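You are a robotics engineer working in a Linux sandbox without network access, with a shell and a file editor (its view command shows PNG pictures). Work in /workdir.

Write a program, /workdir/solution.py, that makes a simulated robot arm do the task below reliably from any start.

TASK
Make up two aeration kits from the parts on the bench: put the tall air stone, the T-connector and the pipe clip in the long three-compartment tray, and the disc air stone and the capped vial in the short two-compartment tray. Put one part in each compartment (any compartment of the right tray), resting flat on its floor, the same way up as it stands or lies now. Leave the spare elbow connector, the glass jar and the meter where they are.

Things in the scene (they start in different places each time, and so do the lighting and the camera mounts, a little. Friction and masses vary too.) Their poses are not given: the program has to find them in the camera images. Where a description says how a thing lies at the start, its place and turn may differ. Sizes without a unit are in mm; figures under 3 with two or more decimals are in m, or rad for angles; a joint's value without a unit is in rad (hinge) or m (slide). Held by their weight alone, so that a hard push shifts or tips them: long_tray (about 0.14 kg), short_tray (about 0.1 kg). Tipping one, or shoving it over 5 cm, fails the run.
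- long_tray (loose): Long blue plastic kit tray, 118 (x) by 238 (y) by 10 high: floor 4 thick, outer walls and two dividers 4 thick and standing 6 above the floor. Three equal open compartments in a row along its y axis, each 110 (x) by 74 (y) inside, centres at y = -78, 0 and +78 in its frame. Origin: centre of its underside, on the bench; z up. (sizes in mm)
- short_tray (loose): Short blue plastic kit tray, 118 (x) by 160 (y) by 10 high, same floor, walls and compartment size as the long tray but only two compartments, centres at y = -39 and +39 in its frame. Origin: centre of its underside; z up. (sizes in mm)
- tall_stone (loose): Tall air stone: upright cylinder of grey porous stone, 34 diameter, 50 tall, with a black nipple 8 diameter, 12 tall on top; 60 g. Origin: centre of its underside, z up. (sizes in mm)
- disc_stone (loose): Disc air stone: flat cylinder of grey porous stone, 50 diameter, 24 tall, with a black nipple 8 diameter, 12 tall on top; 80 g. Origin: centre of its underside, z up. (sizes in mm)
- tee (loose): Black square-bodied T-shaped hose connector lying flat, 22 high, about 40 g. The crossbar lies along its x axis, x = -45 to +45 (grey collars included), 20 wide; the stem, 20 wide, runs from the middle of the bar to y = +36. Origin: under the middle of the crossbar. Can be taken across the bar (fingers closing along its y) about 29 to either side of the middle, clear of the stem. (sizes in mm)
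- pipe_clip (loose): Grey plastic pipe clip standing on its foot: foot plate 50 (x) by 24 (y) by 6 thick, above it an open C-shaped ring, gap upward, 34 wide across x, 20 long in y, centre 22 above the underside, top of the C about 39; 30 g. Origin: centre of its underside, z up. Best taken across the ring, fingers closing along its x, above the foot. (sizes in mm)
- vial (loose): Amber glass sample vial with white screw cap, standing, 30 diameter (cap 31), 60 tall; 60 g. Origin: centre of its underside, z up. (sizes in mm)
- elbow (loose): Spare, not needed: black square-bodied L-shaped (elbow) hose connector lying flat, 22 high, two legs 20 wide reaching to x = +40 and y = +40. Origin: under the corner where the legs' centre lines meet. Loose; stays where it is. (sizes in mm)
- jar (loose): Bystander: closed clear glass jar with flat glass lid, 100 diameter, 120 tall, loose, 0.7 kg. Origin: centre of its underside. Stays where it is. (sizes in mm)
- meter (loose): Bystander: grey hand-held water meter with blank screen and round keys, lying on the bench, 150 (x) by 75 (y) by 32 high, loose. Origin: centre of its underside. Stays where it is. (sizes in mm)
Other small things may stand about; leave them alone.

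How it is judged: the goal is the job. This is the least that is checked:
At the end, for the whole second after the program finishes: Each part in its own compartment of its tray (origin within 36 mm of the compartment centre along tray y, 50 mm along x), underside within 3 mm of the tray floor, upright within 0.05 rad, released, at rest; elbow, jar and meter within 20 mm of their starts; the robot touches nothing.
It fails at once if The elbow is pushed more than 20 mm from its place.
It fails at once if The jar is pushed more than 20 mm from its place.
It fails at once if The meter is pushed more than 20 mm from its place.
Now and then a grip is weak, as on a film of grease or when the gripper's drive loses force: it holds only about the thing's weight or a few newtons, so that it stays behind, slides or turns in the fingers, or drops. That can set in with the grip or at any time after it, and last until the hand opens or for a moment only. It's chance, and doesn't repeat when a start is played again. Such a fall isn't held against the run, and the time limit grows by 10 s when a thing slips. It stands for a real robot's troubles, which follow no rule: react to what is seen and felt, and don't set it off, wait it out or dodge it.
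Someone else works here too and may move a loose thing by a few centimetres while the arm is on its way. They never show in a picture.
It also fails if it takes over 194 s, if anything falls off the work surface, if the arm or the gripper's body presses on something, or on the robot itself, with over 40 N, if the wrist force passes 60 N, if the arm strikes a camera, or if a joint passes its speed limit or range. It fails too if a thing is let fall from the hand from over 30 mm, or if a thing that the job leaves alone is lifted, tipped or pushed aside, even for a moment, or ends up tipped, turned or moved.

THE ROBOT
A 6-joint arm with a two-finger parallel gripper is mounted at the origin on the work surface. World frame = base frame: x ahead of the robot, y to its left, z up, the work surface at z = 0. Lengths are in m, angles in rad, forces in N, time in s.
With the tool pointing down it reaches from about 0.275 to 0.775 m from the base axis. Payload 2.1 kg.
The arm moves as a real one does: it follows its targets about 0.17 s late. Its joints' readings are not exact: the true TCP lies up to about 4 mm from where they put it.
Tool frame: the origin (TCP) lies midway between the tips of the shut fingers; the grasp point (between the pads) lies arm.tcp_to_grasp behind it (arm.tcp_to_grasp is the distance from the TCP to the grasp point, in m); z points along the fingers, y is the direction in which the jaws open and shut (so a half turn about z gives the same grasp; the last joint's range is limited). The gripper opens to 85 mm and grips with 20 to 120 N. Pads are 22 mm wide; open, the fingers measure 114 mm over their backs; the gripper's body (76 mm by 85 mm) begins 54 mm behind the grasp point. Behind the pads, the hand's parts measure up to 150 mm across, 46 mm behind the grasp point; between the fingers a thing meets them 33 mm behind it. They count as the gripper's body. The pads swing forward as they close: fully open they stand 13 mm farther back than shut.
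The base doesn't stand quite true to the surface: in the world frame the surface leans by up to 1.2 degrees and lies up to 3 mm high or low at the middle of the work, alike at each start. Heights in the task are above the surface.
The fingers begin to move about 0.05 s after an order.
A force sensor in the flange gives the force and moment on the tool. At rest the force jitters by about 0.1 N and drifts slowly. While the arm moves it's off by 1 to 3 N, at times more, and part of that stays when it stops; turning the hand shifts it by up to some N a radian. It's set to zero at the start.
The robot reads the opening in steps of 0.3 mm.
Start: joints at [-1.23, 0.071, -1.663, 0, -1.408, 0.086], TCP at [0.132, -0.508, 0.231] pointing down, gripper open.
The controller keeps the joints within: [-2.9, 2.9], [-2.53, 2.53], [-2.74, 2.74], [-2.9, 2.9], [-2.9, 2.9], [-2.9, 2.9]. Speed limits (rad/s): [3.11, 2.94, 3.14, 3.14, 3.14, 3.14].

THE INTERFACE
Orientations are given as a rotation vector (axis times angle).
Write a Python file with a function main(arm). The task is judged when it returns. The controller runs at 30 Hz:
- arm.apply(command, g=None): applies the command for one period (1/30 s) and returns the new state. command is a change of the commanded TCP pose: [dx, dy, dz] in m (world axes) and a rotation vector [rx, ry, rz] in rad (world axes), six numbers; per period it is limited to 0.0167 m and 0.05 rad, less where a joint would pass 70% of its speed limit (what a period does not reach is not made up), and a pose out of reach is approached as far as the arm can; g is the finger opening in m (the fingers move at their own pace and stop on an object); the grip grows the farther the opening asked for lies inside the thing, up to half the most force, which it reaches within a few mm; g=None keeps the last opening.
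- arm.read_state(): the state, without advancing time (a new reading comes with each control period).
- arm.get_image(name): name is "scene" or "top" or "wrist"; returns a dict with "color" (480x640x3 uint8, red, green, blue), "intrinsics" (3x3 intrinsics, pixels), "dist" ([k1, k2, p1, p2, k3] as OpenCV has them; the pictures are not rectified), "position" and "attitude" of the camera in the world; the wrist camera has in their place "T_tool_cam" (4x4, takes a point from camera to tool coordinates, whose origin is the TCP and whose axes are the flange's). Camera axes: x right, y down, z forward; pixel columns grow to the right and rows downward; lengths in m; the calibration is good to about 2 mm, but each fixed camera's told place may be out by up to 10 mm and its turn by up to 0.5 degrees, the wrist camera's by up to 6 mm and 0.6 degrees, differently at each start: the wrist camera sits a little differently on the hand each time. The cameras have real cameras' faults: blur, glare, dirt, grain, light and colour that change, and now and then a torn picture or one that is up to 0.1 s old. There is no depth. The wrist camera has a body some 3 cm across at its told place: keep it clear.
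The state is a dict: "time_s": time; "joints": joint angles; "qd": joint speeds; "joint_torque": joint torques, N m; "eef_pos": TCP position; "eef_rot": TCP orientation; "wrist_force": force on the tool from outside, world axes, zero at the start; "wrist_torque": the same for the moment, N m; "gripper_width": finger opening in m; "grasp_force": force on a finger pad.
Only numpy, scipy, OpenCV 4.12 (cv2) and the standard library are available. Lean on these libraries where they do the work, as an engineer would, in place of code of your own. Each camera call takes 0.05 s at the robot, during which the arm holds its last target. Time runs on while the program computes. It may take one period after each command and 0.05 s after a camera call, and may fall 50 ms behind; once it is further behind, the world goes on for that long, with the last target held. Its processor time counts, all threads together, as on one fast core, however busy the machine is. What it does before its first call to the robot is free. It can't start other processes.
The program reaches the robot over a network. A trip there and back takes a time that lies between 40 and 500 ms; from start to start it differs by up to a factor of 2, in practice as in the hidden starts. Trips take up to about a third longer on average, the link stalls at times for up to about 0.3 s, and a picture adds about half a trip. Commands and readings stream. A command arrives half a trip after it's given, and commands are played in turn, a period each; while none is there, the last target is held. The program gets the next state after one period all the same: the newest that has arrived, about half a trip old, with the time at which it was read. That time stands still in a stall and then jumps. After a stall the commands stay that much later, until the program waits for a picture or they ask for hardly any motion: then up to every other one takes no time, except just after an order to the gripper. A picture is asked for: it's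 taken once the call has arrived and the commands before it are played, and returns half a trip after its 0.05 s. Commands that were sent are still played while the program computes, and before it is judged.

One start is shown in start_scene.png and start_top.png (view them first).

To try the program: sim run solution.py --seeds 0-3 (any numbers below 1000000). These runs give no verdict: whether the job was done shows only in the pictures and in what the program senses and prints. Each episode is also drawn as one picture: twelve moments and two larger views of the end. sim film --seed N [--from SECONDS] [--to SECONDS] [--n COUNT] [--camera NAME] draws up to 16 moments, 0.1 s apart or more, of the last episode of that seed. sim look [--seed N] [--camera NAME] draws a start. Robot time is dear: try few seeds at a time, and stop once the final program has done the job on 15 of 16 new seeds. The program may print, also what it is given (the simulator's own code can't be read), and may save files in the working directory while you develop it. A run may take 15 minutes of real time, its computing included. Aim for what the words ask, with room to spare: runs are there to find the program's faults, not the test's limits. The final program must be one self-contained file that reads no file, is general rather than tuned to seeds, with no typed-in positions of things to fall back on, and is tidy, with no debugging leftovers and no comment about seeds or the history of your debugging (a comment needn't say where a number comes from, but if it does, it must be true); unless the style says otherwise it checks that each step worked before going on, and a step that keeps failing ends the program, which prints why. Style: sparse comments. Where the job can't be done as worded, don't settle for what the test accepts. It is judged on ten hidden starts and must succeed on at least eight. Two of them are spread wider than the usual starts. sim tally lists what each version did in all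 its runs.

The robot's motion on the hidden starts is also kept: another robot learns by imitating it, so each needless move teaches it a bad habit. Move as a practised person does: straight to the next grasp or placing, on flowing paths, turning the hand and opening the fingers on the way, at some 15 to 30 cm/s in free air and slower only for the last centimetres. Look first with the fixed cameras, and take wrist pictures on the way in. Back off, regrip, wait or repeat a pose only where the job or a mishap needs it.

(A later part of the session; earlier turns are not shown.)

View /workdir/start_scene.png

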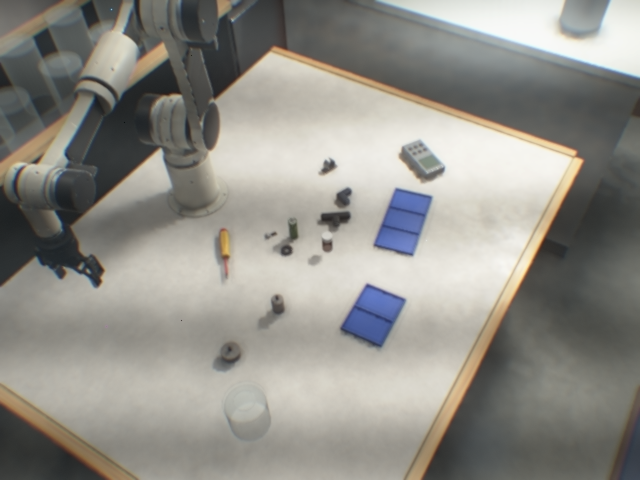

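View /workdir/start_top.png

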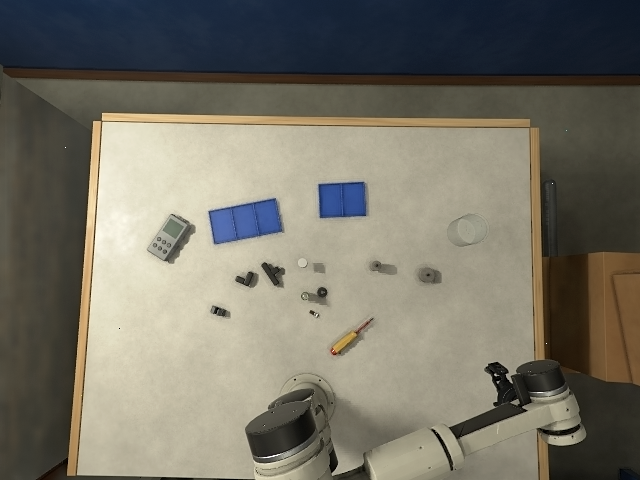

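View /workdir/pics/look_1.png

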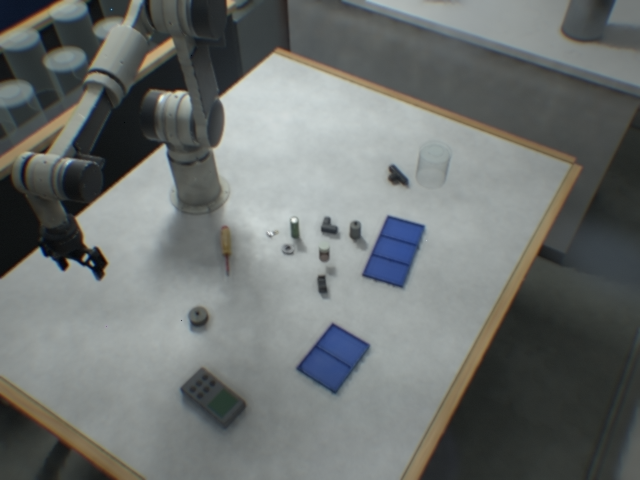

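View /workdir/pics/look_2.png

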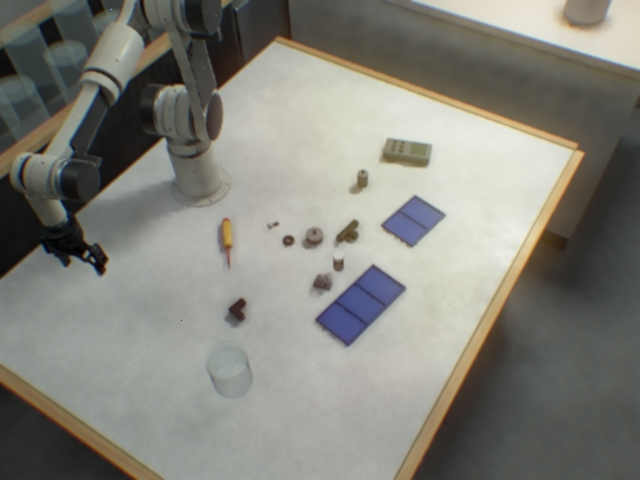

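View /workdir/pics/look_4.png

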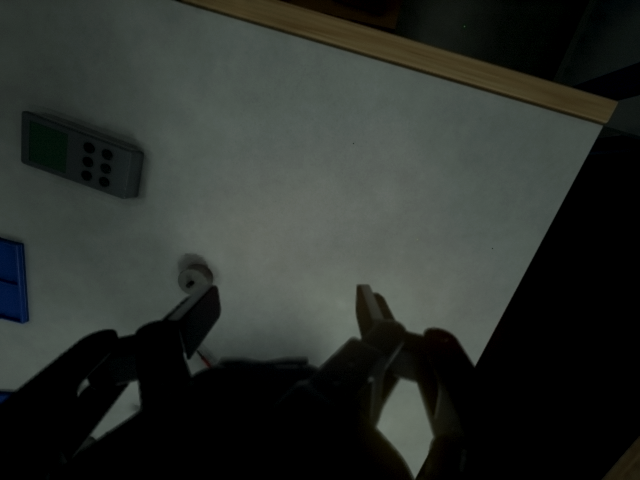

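```bash
cd /workdir; mkdir -p data dev; cat > dev/cap.py <<'E'
import pickle, time, os, numpy as np
def main(arm):
    d={'state':arm.read_state(),'t2g':arm.tcp_to_grasp,'im':[]}
    for n in ['top','scene','top','scene','wrist']:
        im=arm.get_image(n); d['im'].append((n,im)); print(n,arm.read_state()['time_s'])
    k=len([f for f in os.listdir('/workdir/data') if f.startswith('cap')])
    pickle.dump(d,open('/workdir/data/cap_%d.pkl'%time.time_ns(),'wb'))
    np.set_printoptions(precision=4,suppress=True)
    if k<2:
        print(d['state'],d['t2g'],[a for a in dir(arm) if a[0]!='_'])
        for n,im in d['im'][2:]: print(n,{k:v for k,v in im.items() if k!='color'})
E
time sim run dev/cap.py --seeds 0-1; ls data pics
```

```text
seed 0: ran (2.38 s)
  peaks (forces smoothed over 0.04 s; joint_speed as a share of its limit): {'wrist_N': 0.04, 'joint_speed': 0.0}
  printed:
    top 0.1667
    scene 0.3833
    top 0.5917
    scene 0.8083
    wrist 1.025
    {'time_s': 0.0, 'joints': array([-1.2305,  0.0706, -1.6637,  0.0001, -1.4077,  0.0865]), 'qd': array([ 0.0006, -0.0003, -0.0017, -0.0004,  0.0003,  0.0001]), 'joint_torque': array([  0.2493, -27.3385,  21.4501,  -0.7702,   0.0309,   0.0083]), 'eef_pos': array([ 0.1318, -0.508 ,  0.231 ]), 'eef_rot': array([-2.4845,  1.9223,  0.0006]), 'wrist_force': array([0., 0., 0.]), 'wrist_torque': array([-0.0001, -0.001 ,  0.0006]), 'grasp_force': 0.0, 'gripper_width': 0.08553999999999999} 0.0187 ['PlanningError', 'apply', 'get_image', 'read_state', 'tcp_to_grasp']
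    top {'intrinsics': array([[400.1,   0. , 310.3],
           [  0. , 400.1, 248.2],
           [  0. ,   0. ,   1. ]]), 'dist': array([0.028, 0.   , 0.   , 0.   , 0.   ]), 'position': array([ 0.4164, -0.0301,  1.3502]), 'attitude': array([-2.1739,  2.1966, -0.0682])}
    scene {'intrinsics': array([[600.9,   0. , 331.6],
           [  0. , 600.9, 251.7],
           [  0. ,   0. ,   1. ]]), 'dist': array([0.0297, 0.    , 0.    , 0.    , 0.    ]), 'position': array([ 1.0666, -0.9006,  1.3785]), 'attitude': array([-2.3911, -0.6879,  0.252 ])}
    wrist {'intrinsics': array([[231.5229,   0.    , 321.1369],
           [  0.    , 231.6257, 240.868 ],
           [  0.    ,   0.    ,   1.    ]]), 'dist': array([0., 0., 0., 0., 0.]), 'T_tool_cam': array([[ 0.0003, -0.9576, -0.2881,  0.0729],
           [ 1.    ,  0.    ,  0.0009,  0.0176],
           [-0.0009, -0.2881,  0.9576, -0.1412],
           [ 0.    ,  0.    ,  0.    ,  1.    ]])}
seed 1: ran (2.19 s)
  peaks (forces smoothed over 0.04 s; joint_speed as a share of its limit): {'wrist_N': 0.04, 'joint_speed': 0.0}
  printed:
    top 0.1333
    scene 0.3083
    top 0.4917
    scene 0.6667
    wrist 0.85
    {'time_s': 0.0, 'joints': array([-1.2305,  0.0706, -1.6637,  0.0001, -1.4077,  0.0865]), 'qd': array([ 0.0001,  0.    , -0.0015, -0.0001,  0.0018,  0.0008]), 'joint_torque': array([  0.2538, -27.3654,  21.4603,  -0.7671,   0.0536,   0.0192]), 'eef_pos': array([ 0.1318, -0.508 ,  0.231 ]), 'eef_rot': array([-2.4844,  1.9223,  0.0006]), 'wrist_force': array([0., 0., 0.]), 'wrist_torque': array([0.012 , 0.008 , 0.0045]), 'grasp_force': 0.0, 'gripper_width': 0.08553999999999999} 0.0187 ['PlanningError', 'apply', 'get_image', 'read_state', 'tcp_to_grasp']
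    top {'intrinsics': array([[400.1,   0. , 310.3],
           [  0. , 400.1, 248.2],
           [  0. ,   0. ,   1. ]]), 'dist': array([0.028, 0.   , 0.   , 0.   , 0.   ]), 'position': array([ 0.3942, -0.0181,  1.3685]), 'attitude': array([-2.1552,  2.2   , -0.0703])}
    scene {'intrinsics': array([[600.9,   0. , 331.6],
           [  0. , 600.9, 251.7],
           [  0. ,   0. ,   1. ]]), 'dist': array([0.0297, 0.    , 0.    , 0.    , 0.    ]), 'position': array([ 1.0705, -0.9206,  1.3361]), 'attitude': array([-2.3699, -0.6789,  0.2469])}
    wrist {'intrinsics': array([[231.5229,   0.    , 321.1369],
           [  0.    , 231.6257, 240.868 ],
           [  0.    ,   0.    ,   1.    ]]), 'dist': array([0., 0., 0., 0., 0.]), 'T_tool_cam': array([[ 0.0003, -0.9576, -0.2881,  0.0729],
           [ 1.    ,  0.    ,  0.0009,  0.0175],
           [-0.0009, -0.2881,  0.9576, -0.1412],
           [ 0.    ,  0.    ,  0.    ,  1.    ]])}
2 run
data:
cap_1799214375211495926.pkl
cap_1799214376949805501.pkl

pics:
look_1.png
look_2.png
look_3.png
look_4.png

real	0m11.014s
user	0m0.040s
sys	0m0.015s
```

```bash
cd /workdir; sim run dev/cap.py --seeds 2-23 | grep -E "seed|wrist [0-9]" | paste - - ; i=0; for f in $(ls data/cap_*|sort); do mv $f data/s$i.pkl; i=$((i+1)); done
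cat > dev/mont.py <<'E'
import pickle,cv2,numpy as np
from scipy.spatial.transform import Rotation as R
def ortho(im,z=0.0,res=0.0015):
    xs=np.arange(0.85,0.15,-res); ys=np.arange(0.62,-0.62,-res)
    X,Y=np.meshgrid(xs,ys,indexing='ij'); P=np.stack([X,Y,0*X+z],-1).reshape(-1,3)
    pc=R.from_rotvec(im['attitude']).inv().apply(P-im['position'])
    x=pc[:,:2]/pc[:,2:]; x*=1+im['dist'][0]*(x**2).sum(1,keepdims=True)
    K=im['intrinsics']; u=(x*[K[0,0],K[1,1]]+K[:2,2]).reshape(*X.shape,2).astype('f4')
    return cv2.remap(im['color'],u,None,cv2.INTER_CUBIC)[...,::-1]
for g in range(4):
    o=[ortho(pickle.load(open(f'data/s{i}.pkl','rb'))['im'][0][1]) for i in range(g*6,g*6+6)]
    cv2.imwrite(f'pics/m{g}.png',np.vstack([np.hstack(o[j:j+2]) for j in (0,2,4)]))
E
python dev/mont.py
```

View /workdir/pics/m0.png

View /workdir/pics/m1.png

View /workdir/pics/m2.png

View /workdir/pics/m3.png

```text
seed 2: ran (2.28 s)	    wrist 0.9333
seed 3: ran (2.38 s)	    wrist 1.0333
seed 4: ran (2.24 s)	    wrist 0.9
seed 5: ran (2.68 s)	    wrist 1.3
seed 6: ran (2.35 s)	    wrist 1.0
seed 7: ran (2.51 s)	    wrist 1.15
seed 8: ran (2.29 s)	    wrist 0.9417
seed 9: ran (2.18 s)	    wrist 0.8333
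seed 10: ran (2.23 s)	    wrist 0.8917
seed 11: ran (2.41 s)	    wrist 1.05
seed 12: ran (2.21 s)	    wrist 0.8667
seed 13: ran (2.52 s)	    wrist 1.1583
seed 14: ran (2.66 s)	    wrist 1.2833
seed 15: ran (2.65 s)	    wrist 1.275
seed 16: ran (2.58 s)	    wrist 1.2083
seed 17: ran (2.33 s)	    wrist 0.975
seed 18: ran (2.21 s)	    wrist 0.8583
seed 19: ran (2.54 s)	    wrist 1.175
seed 20: ran (2.36 s)	    wrist 1.0083
seed 21: ran (2.32 s)	    wrist 0.9667
seed 22: ran (2.22 s)	    wrist 0.8667
seed 23: ran (2.53 s)	    wrist 1.1667
```

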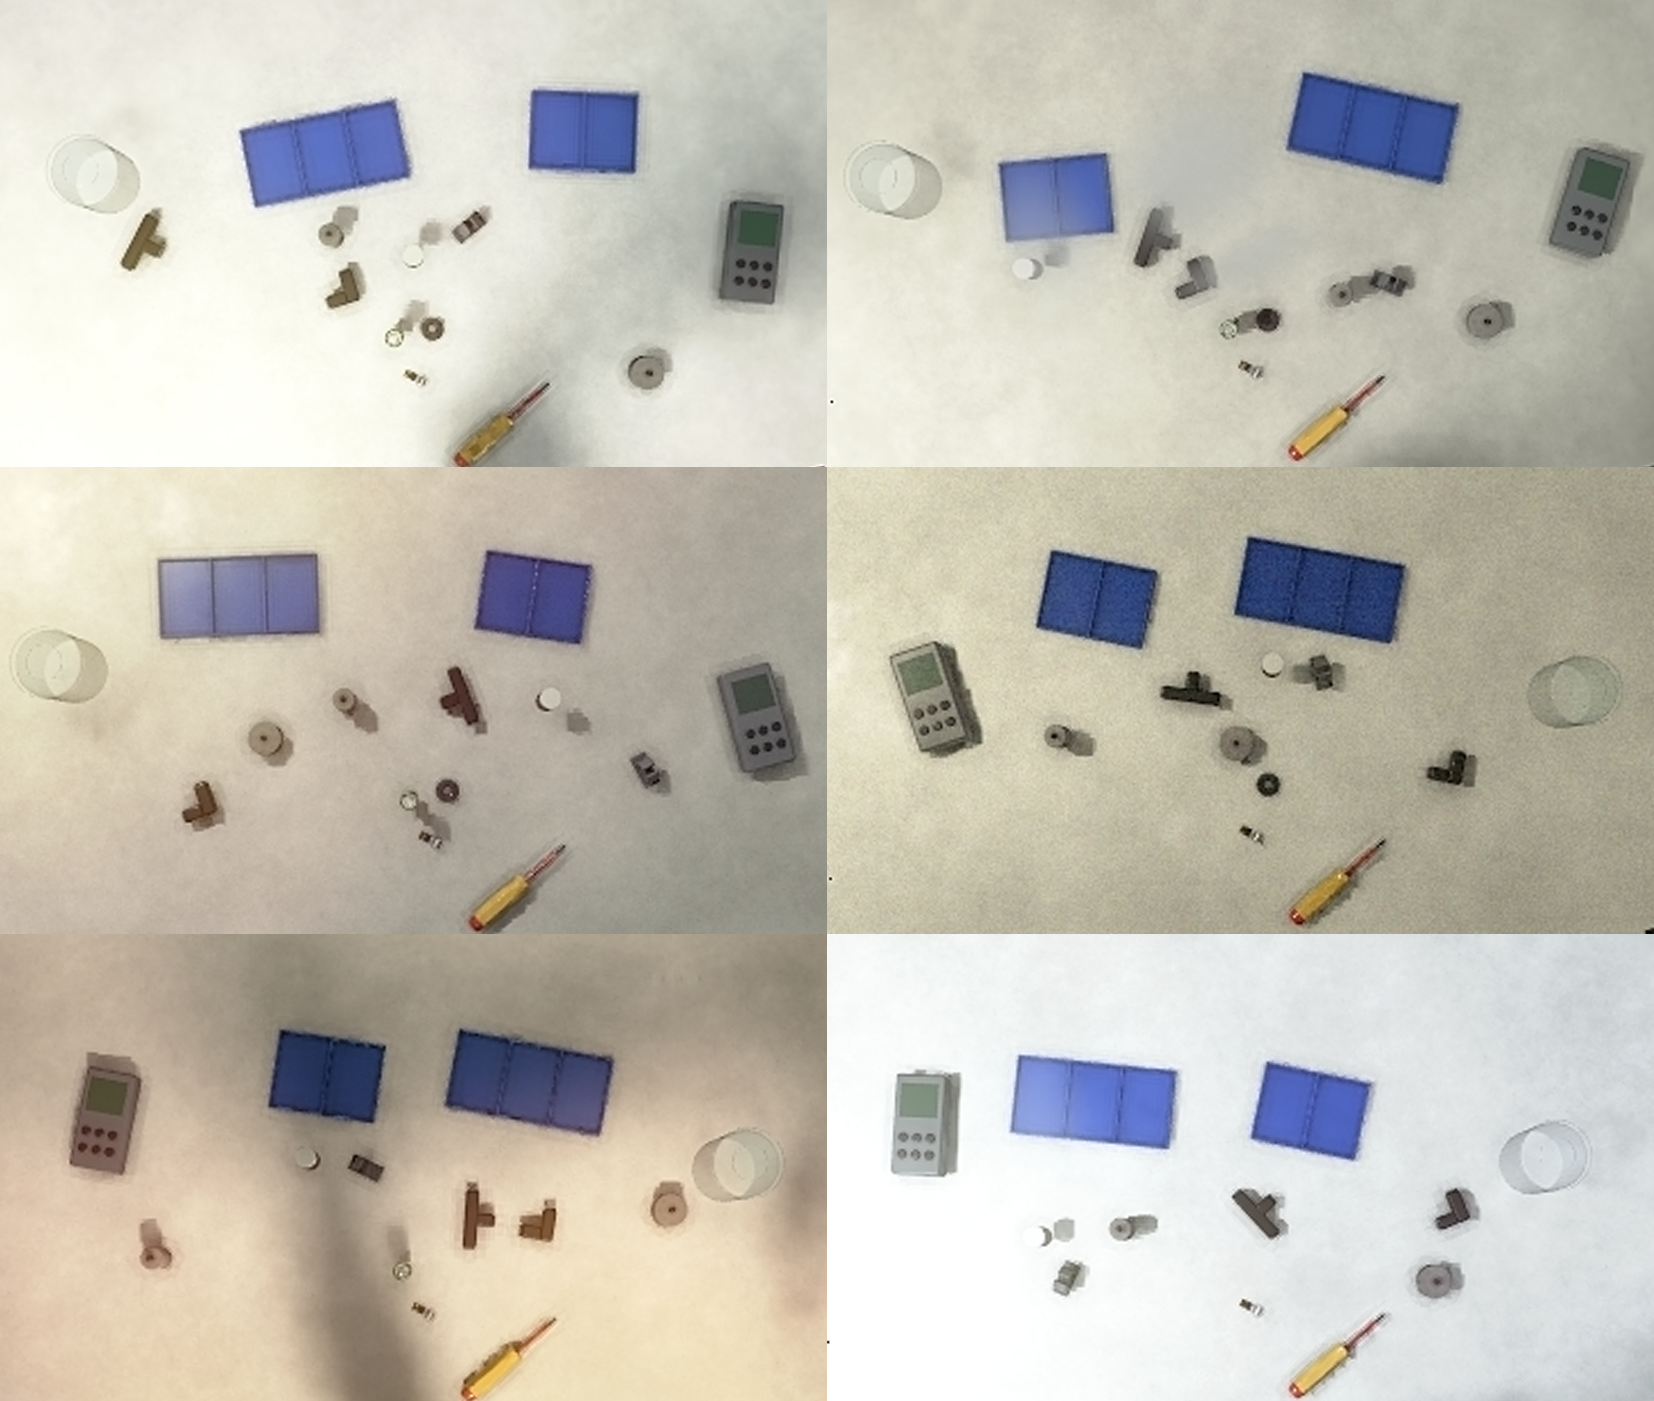

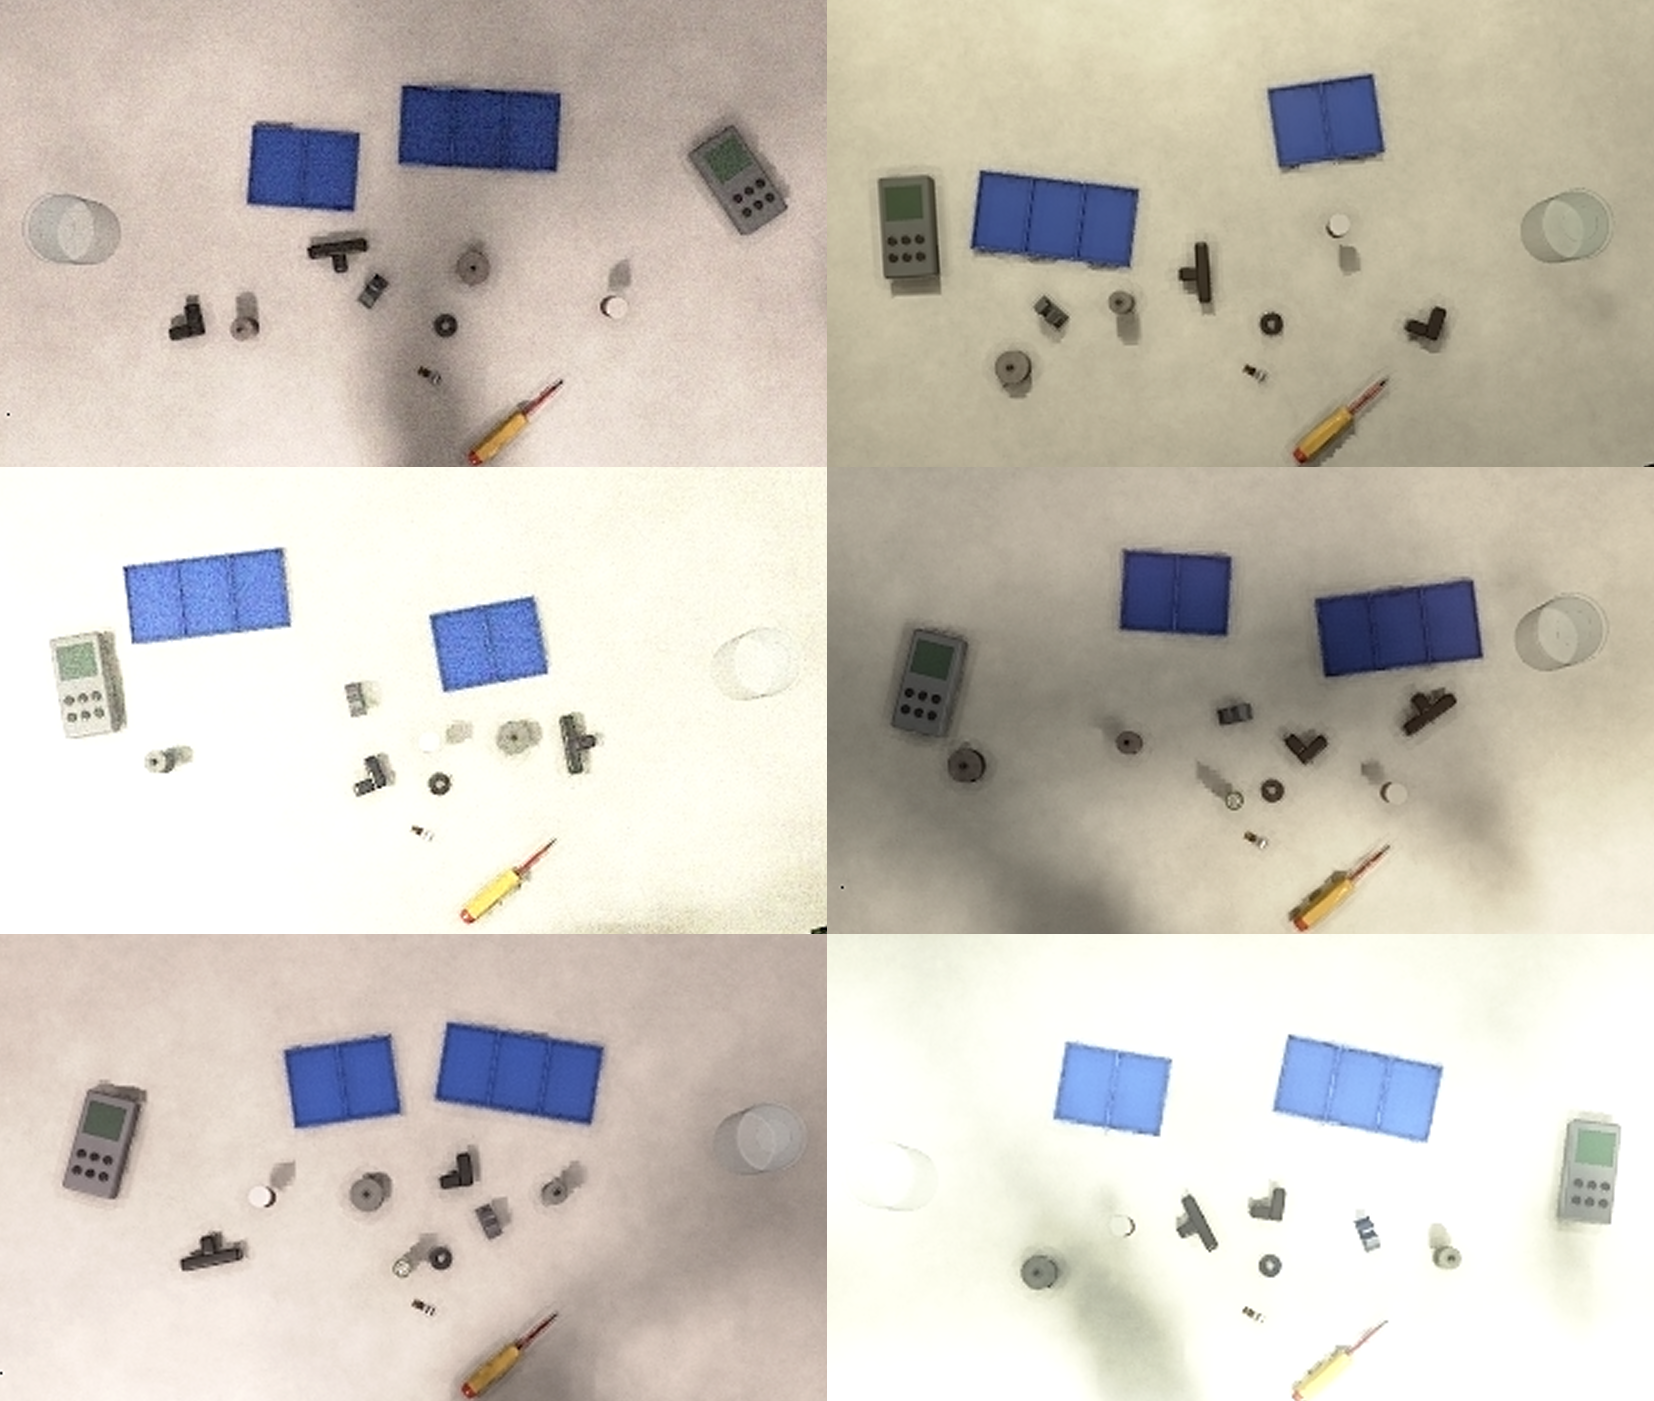

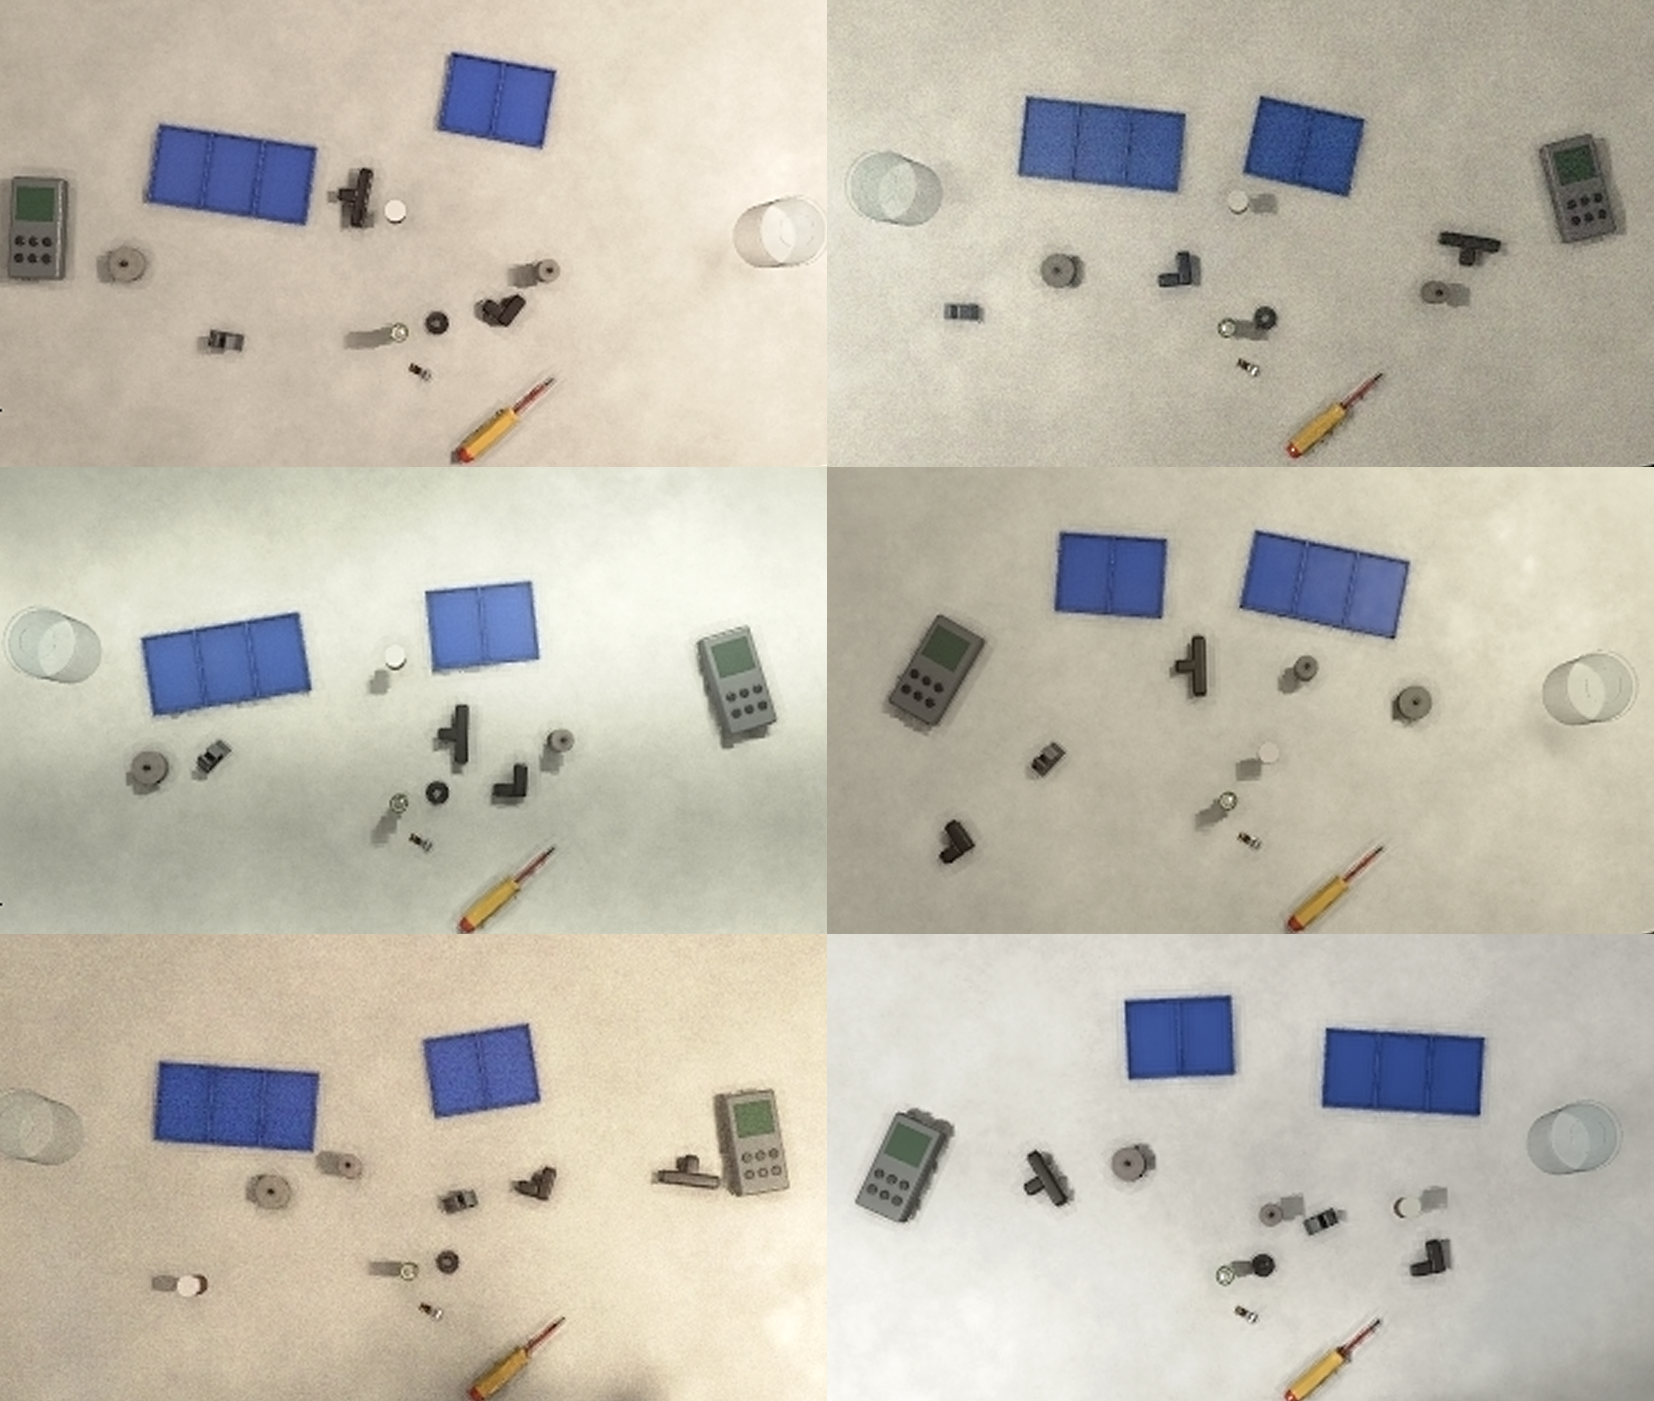

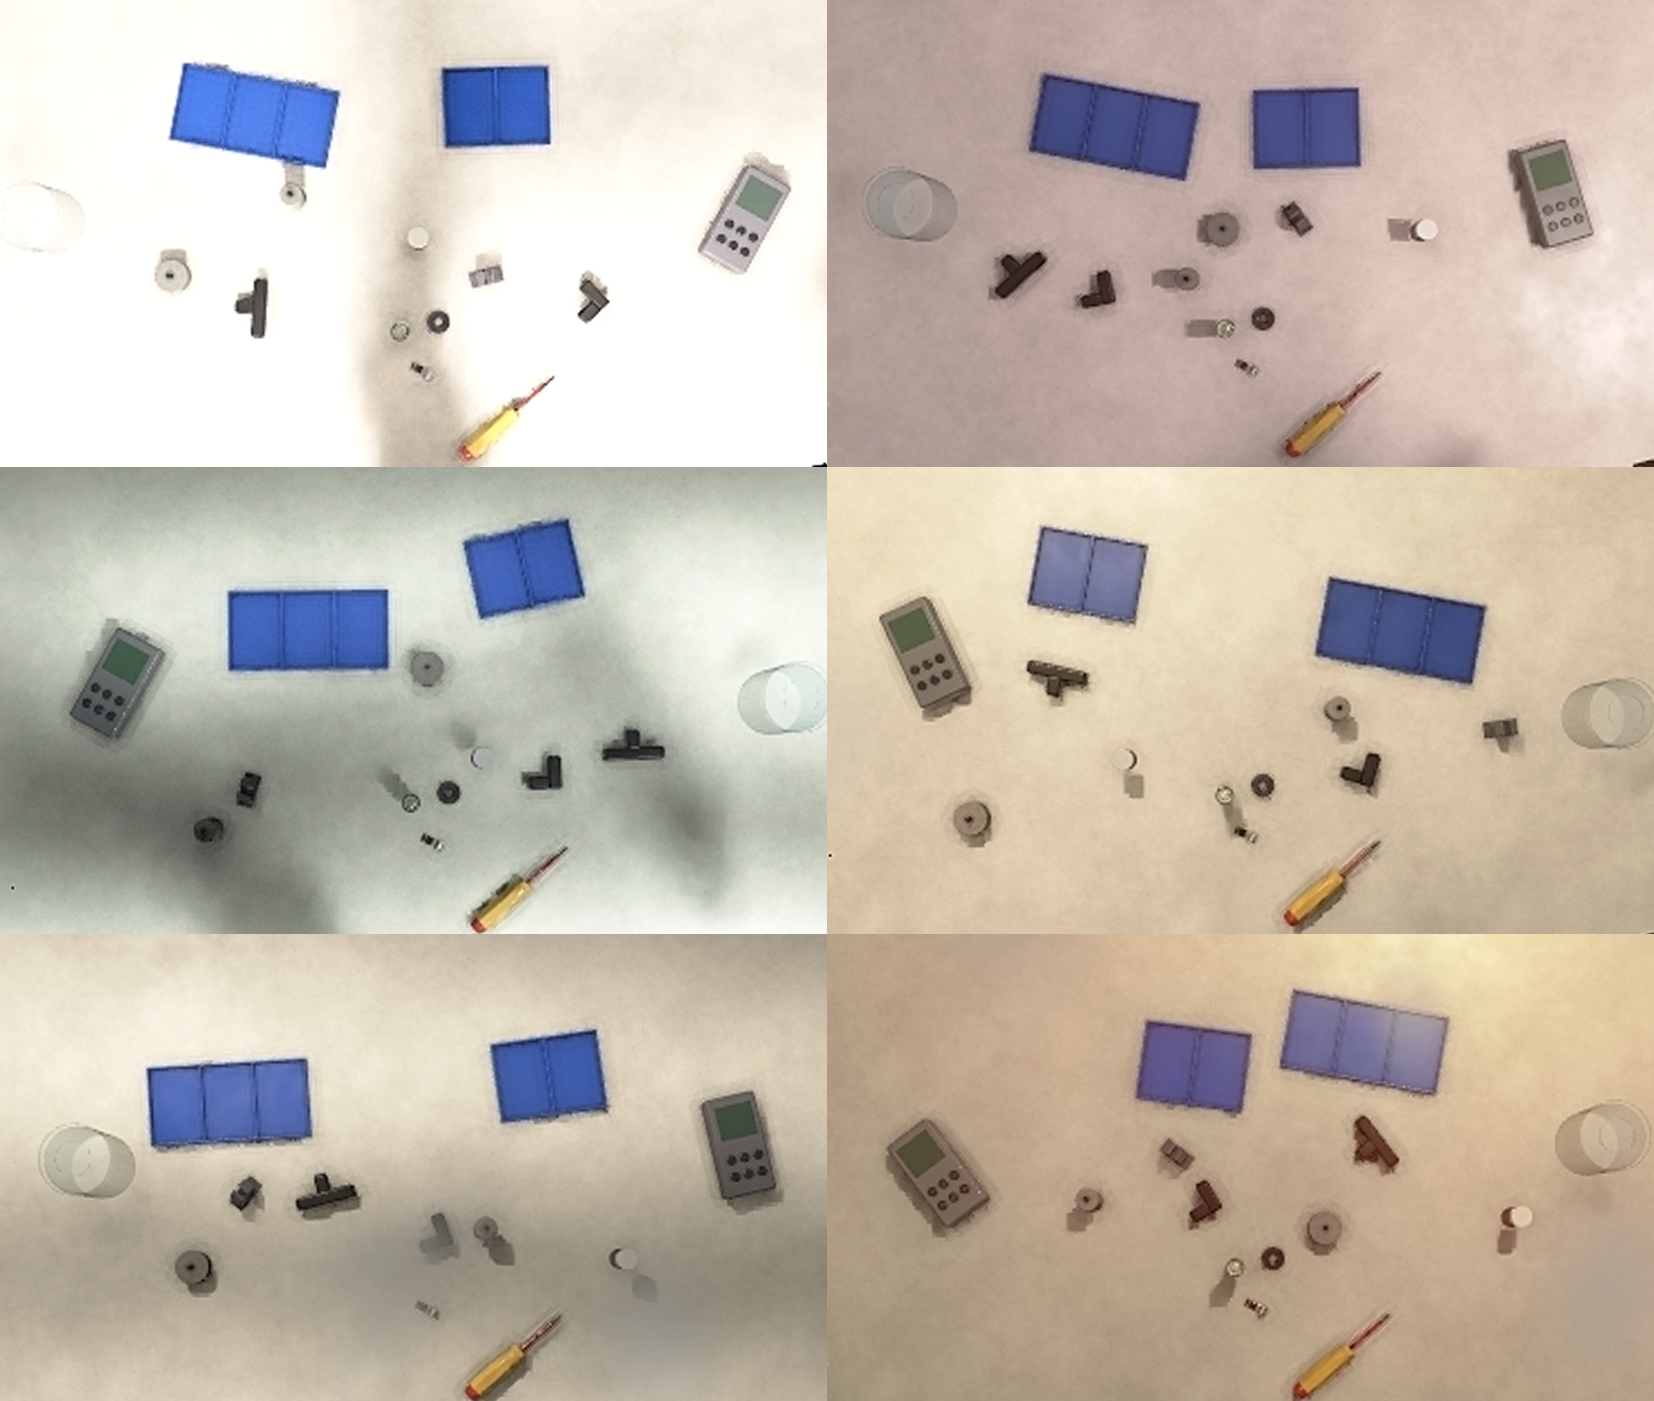

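```bash
cd /workdir; cat > dev/mont2.py <<'E'
import pickle,cv2,numpy as np
for g in range(2):
    o=[cv2.resize(pickle.load(open(f'data/s{i}.pkl','rb'))['im'][1][1]['color'][120:440,150:480,::-1],None,fx=1.6,fy=1.6,interpolation=cv2.INTER_CUBIC) for i in range(g*12,g*12+12)]
    cv2.imwrite(f'pics/m{g}.png',np.vstack([np.hstack(o[j:j+4]) for j in (0,4,8)]))
E
python dev/mont2.py
```

View /workdir/pics/m0.png

View /workdir/pics/m1.png

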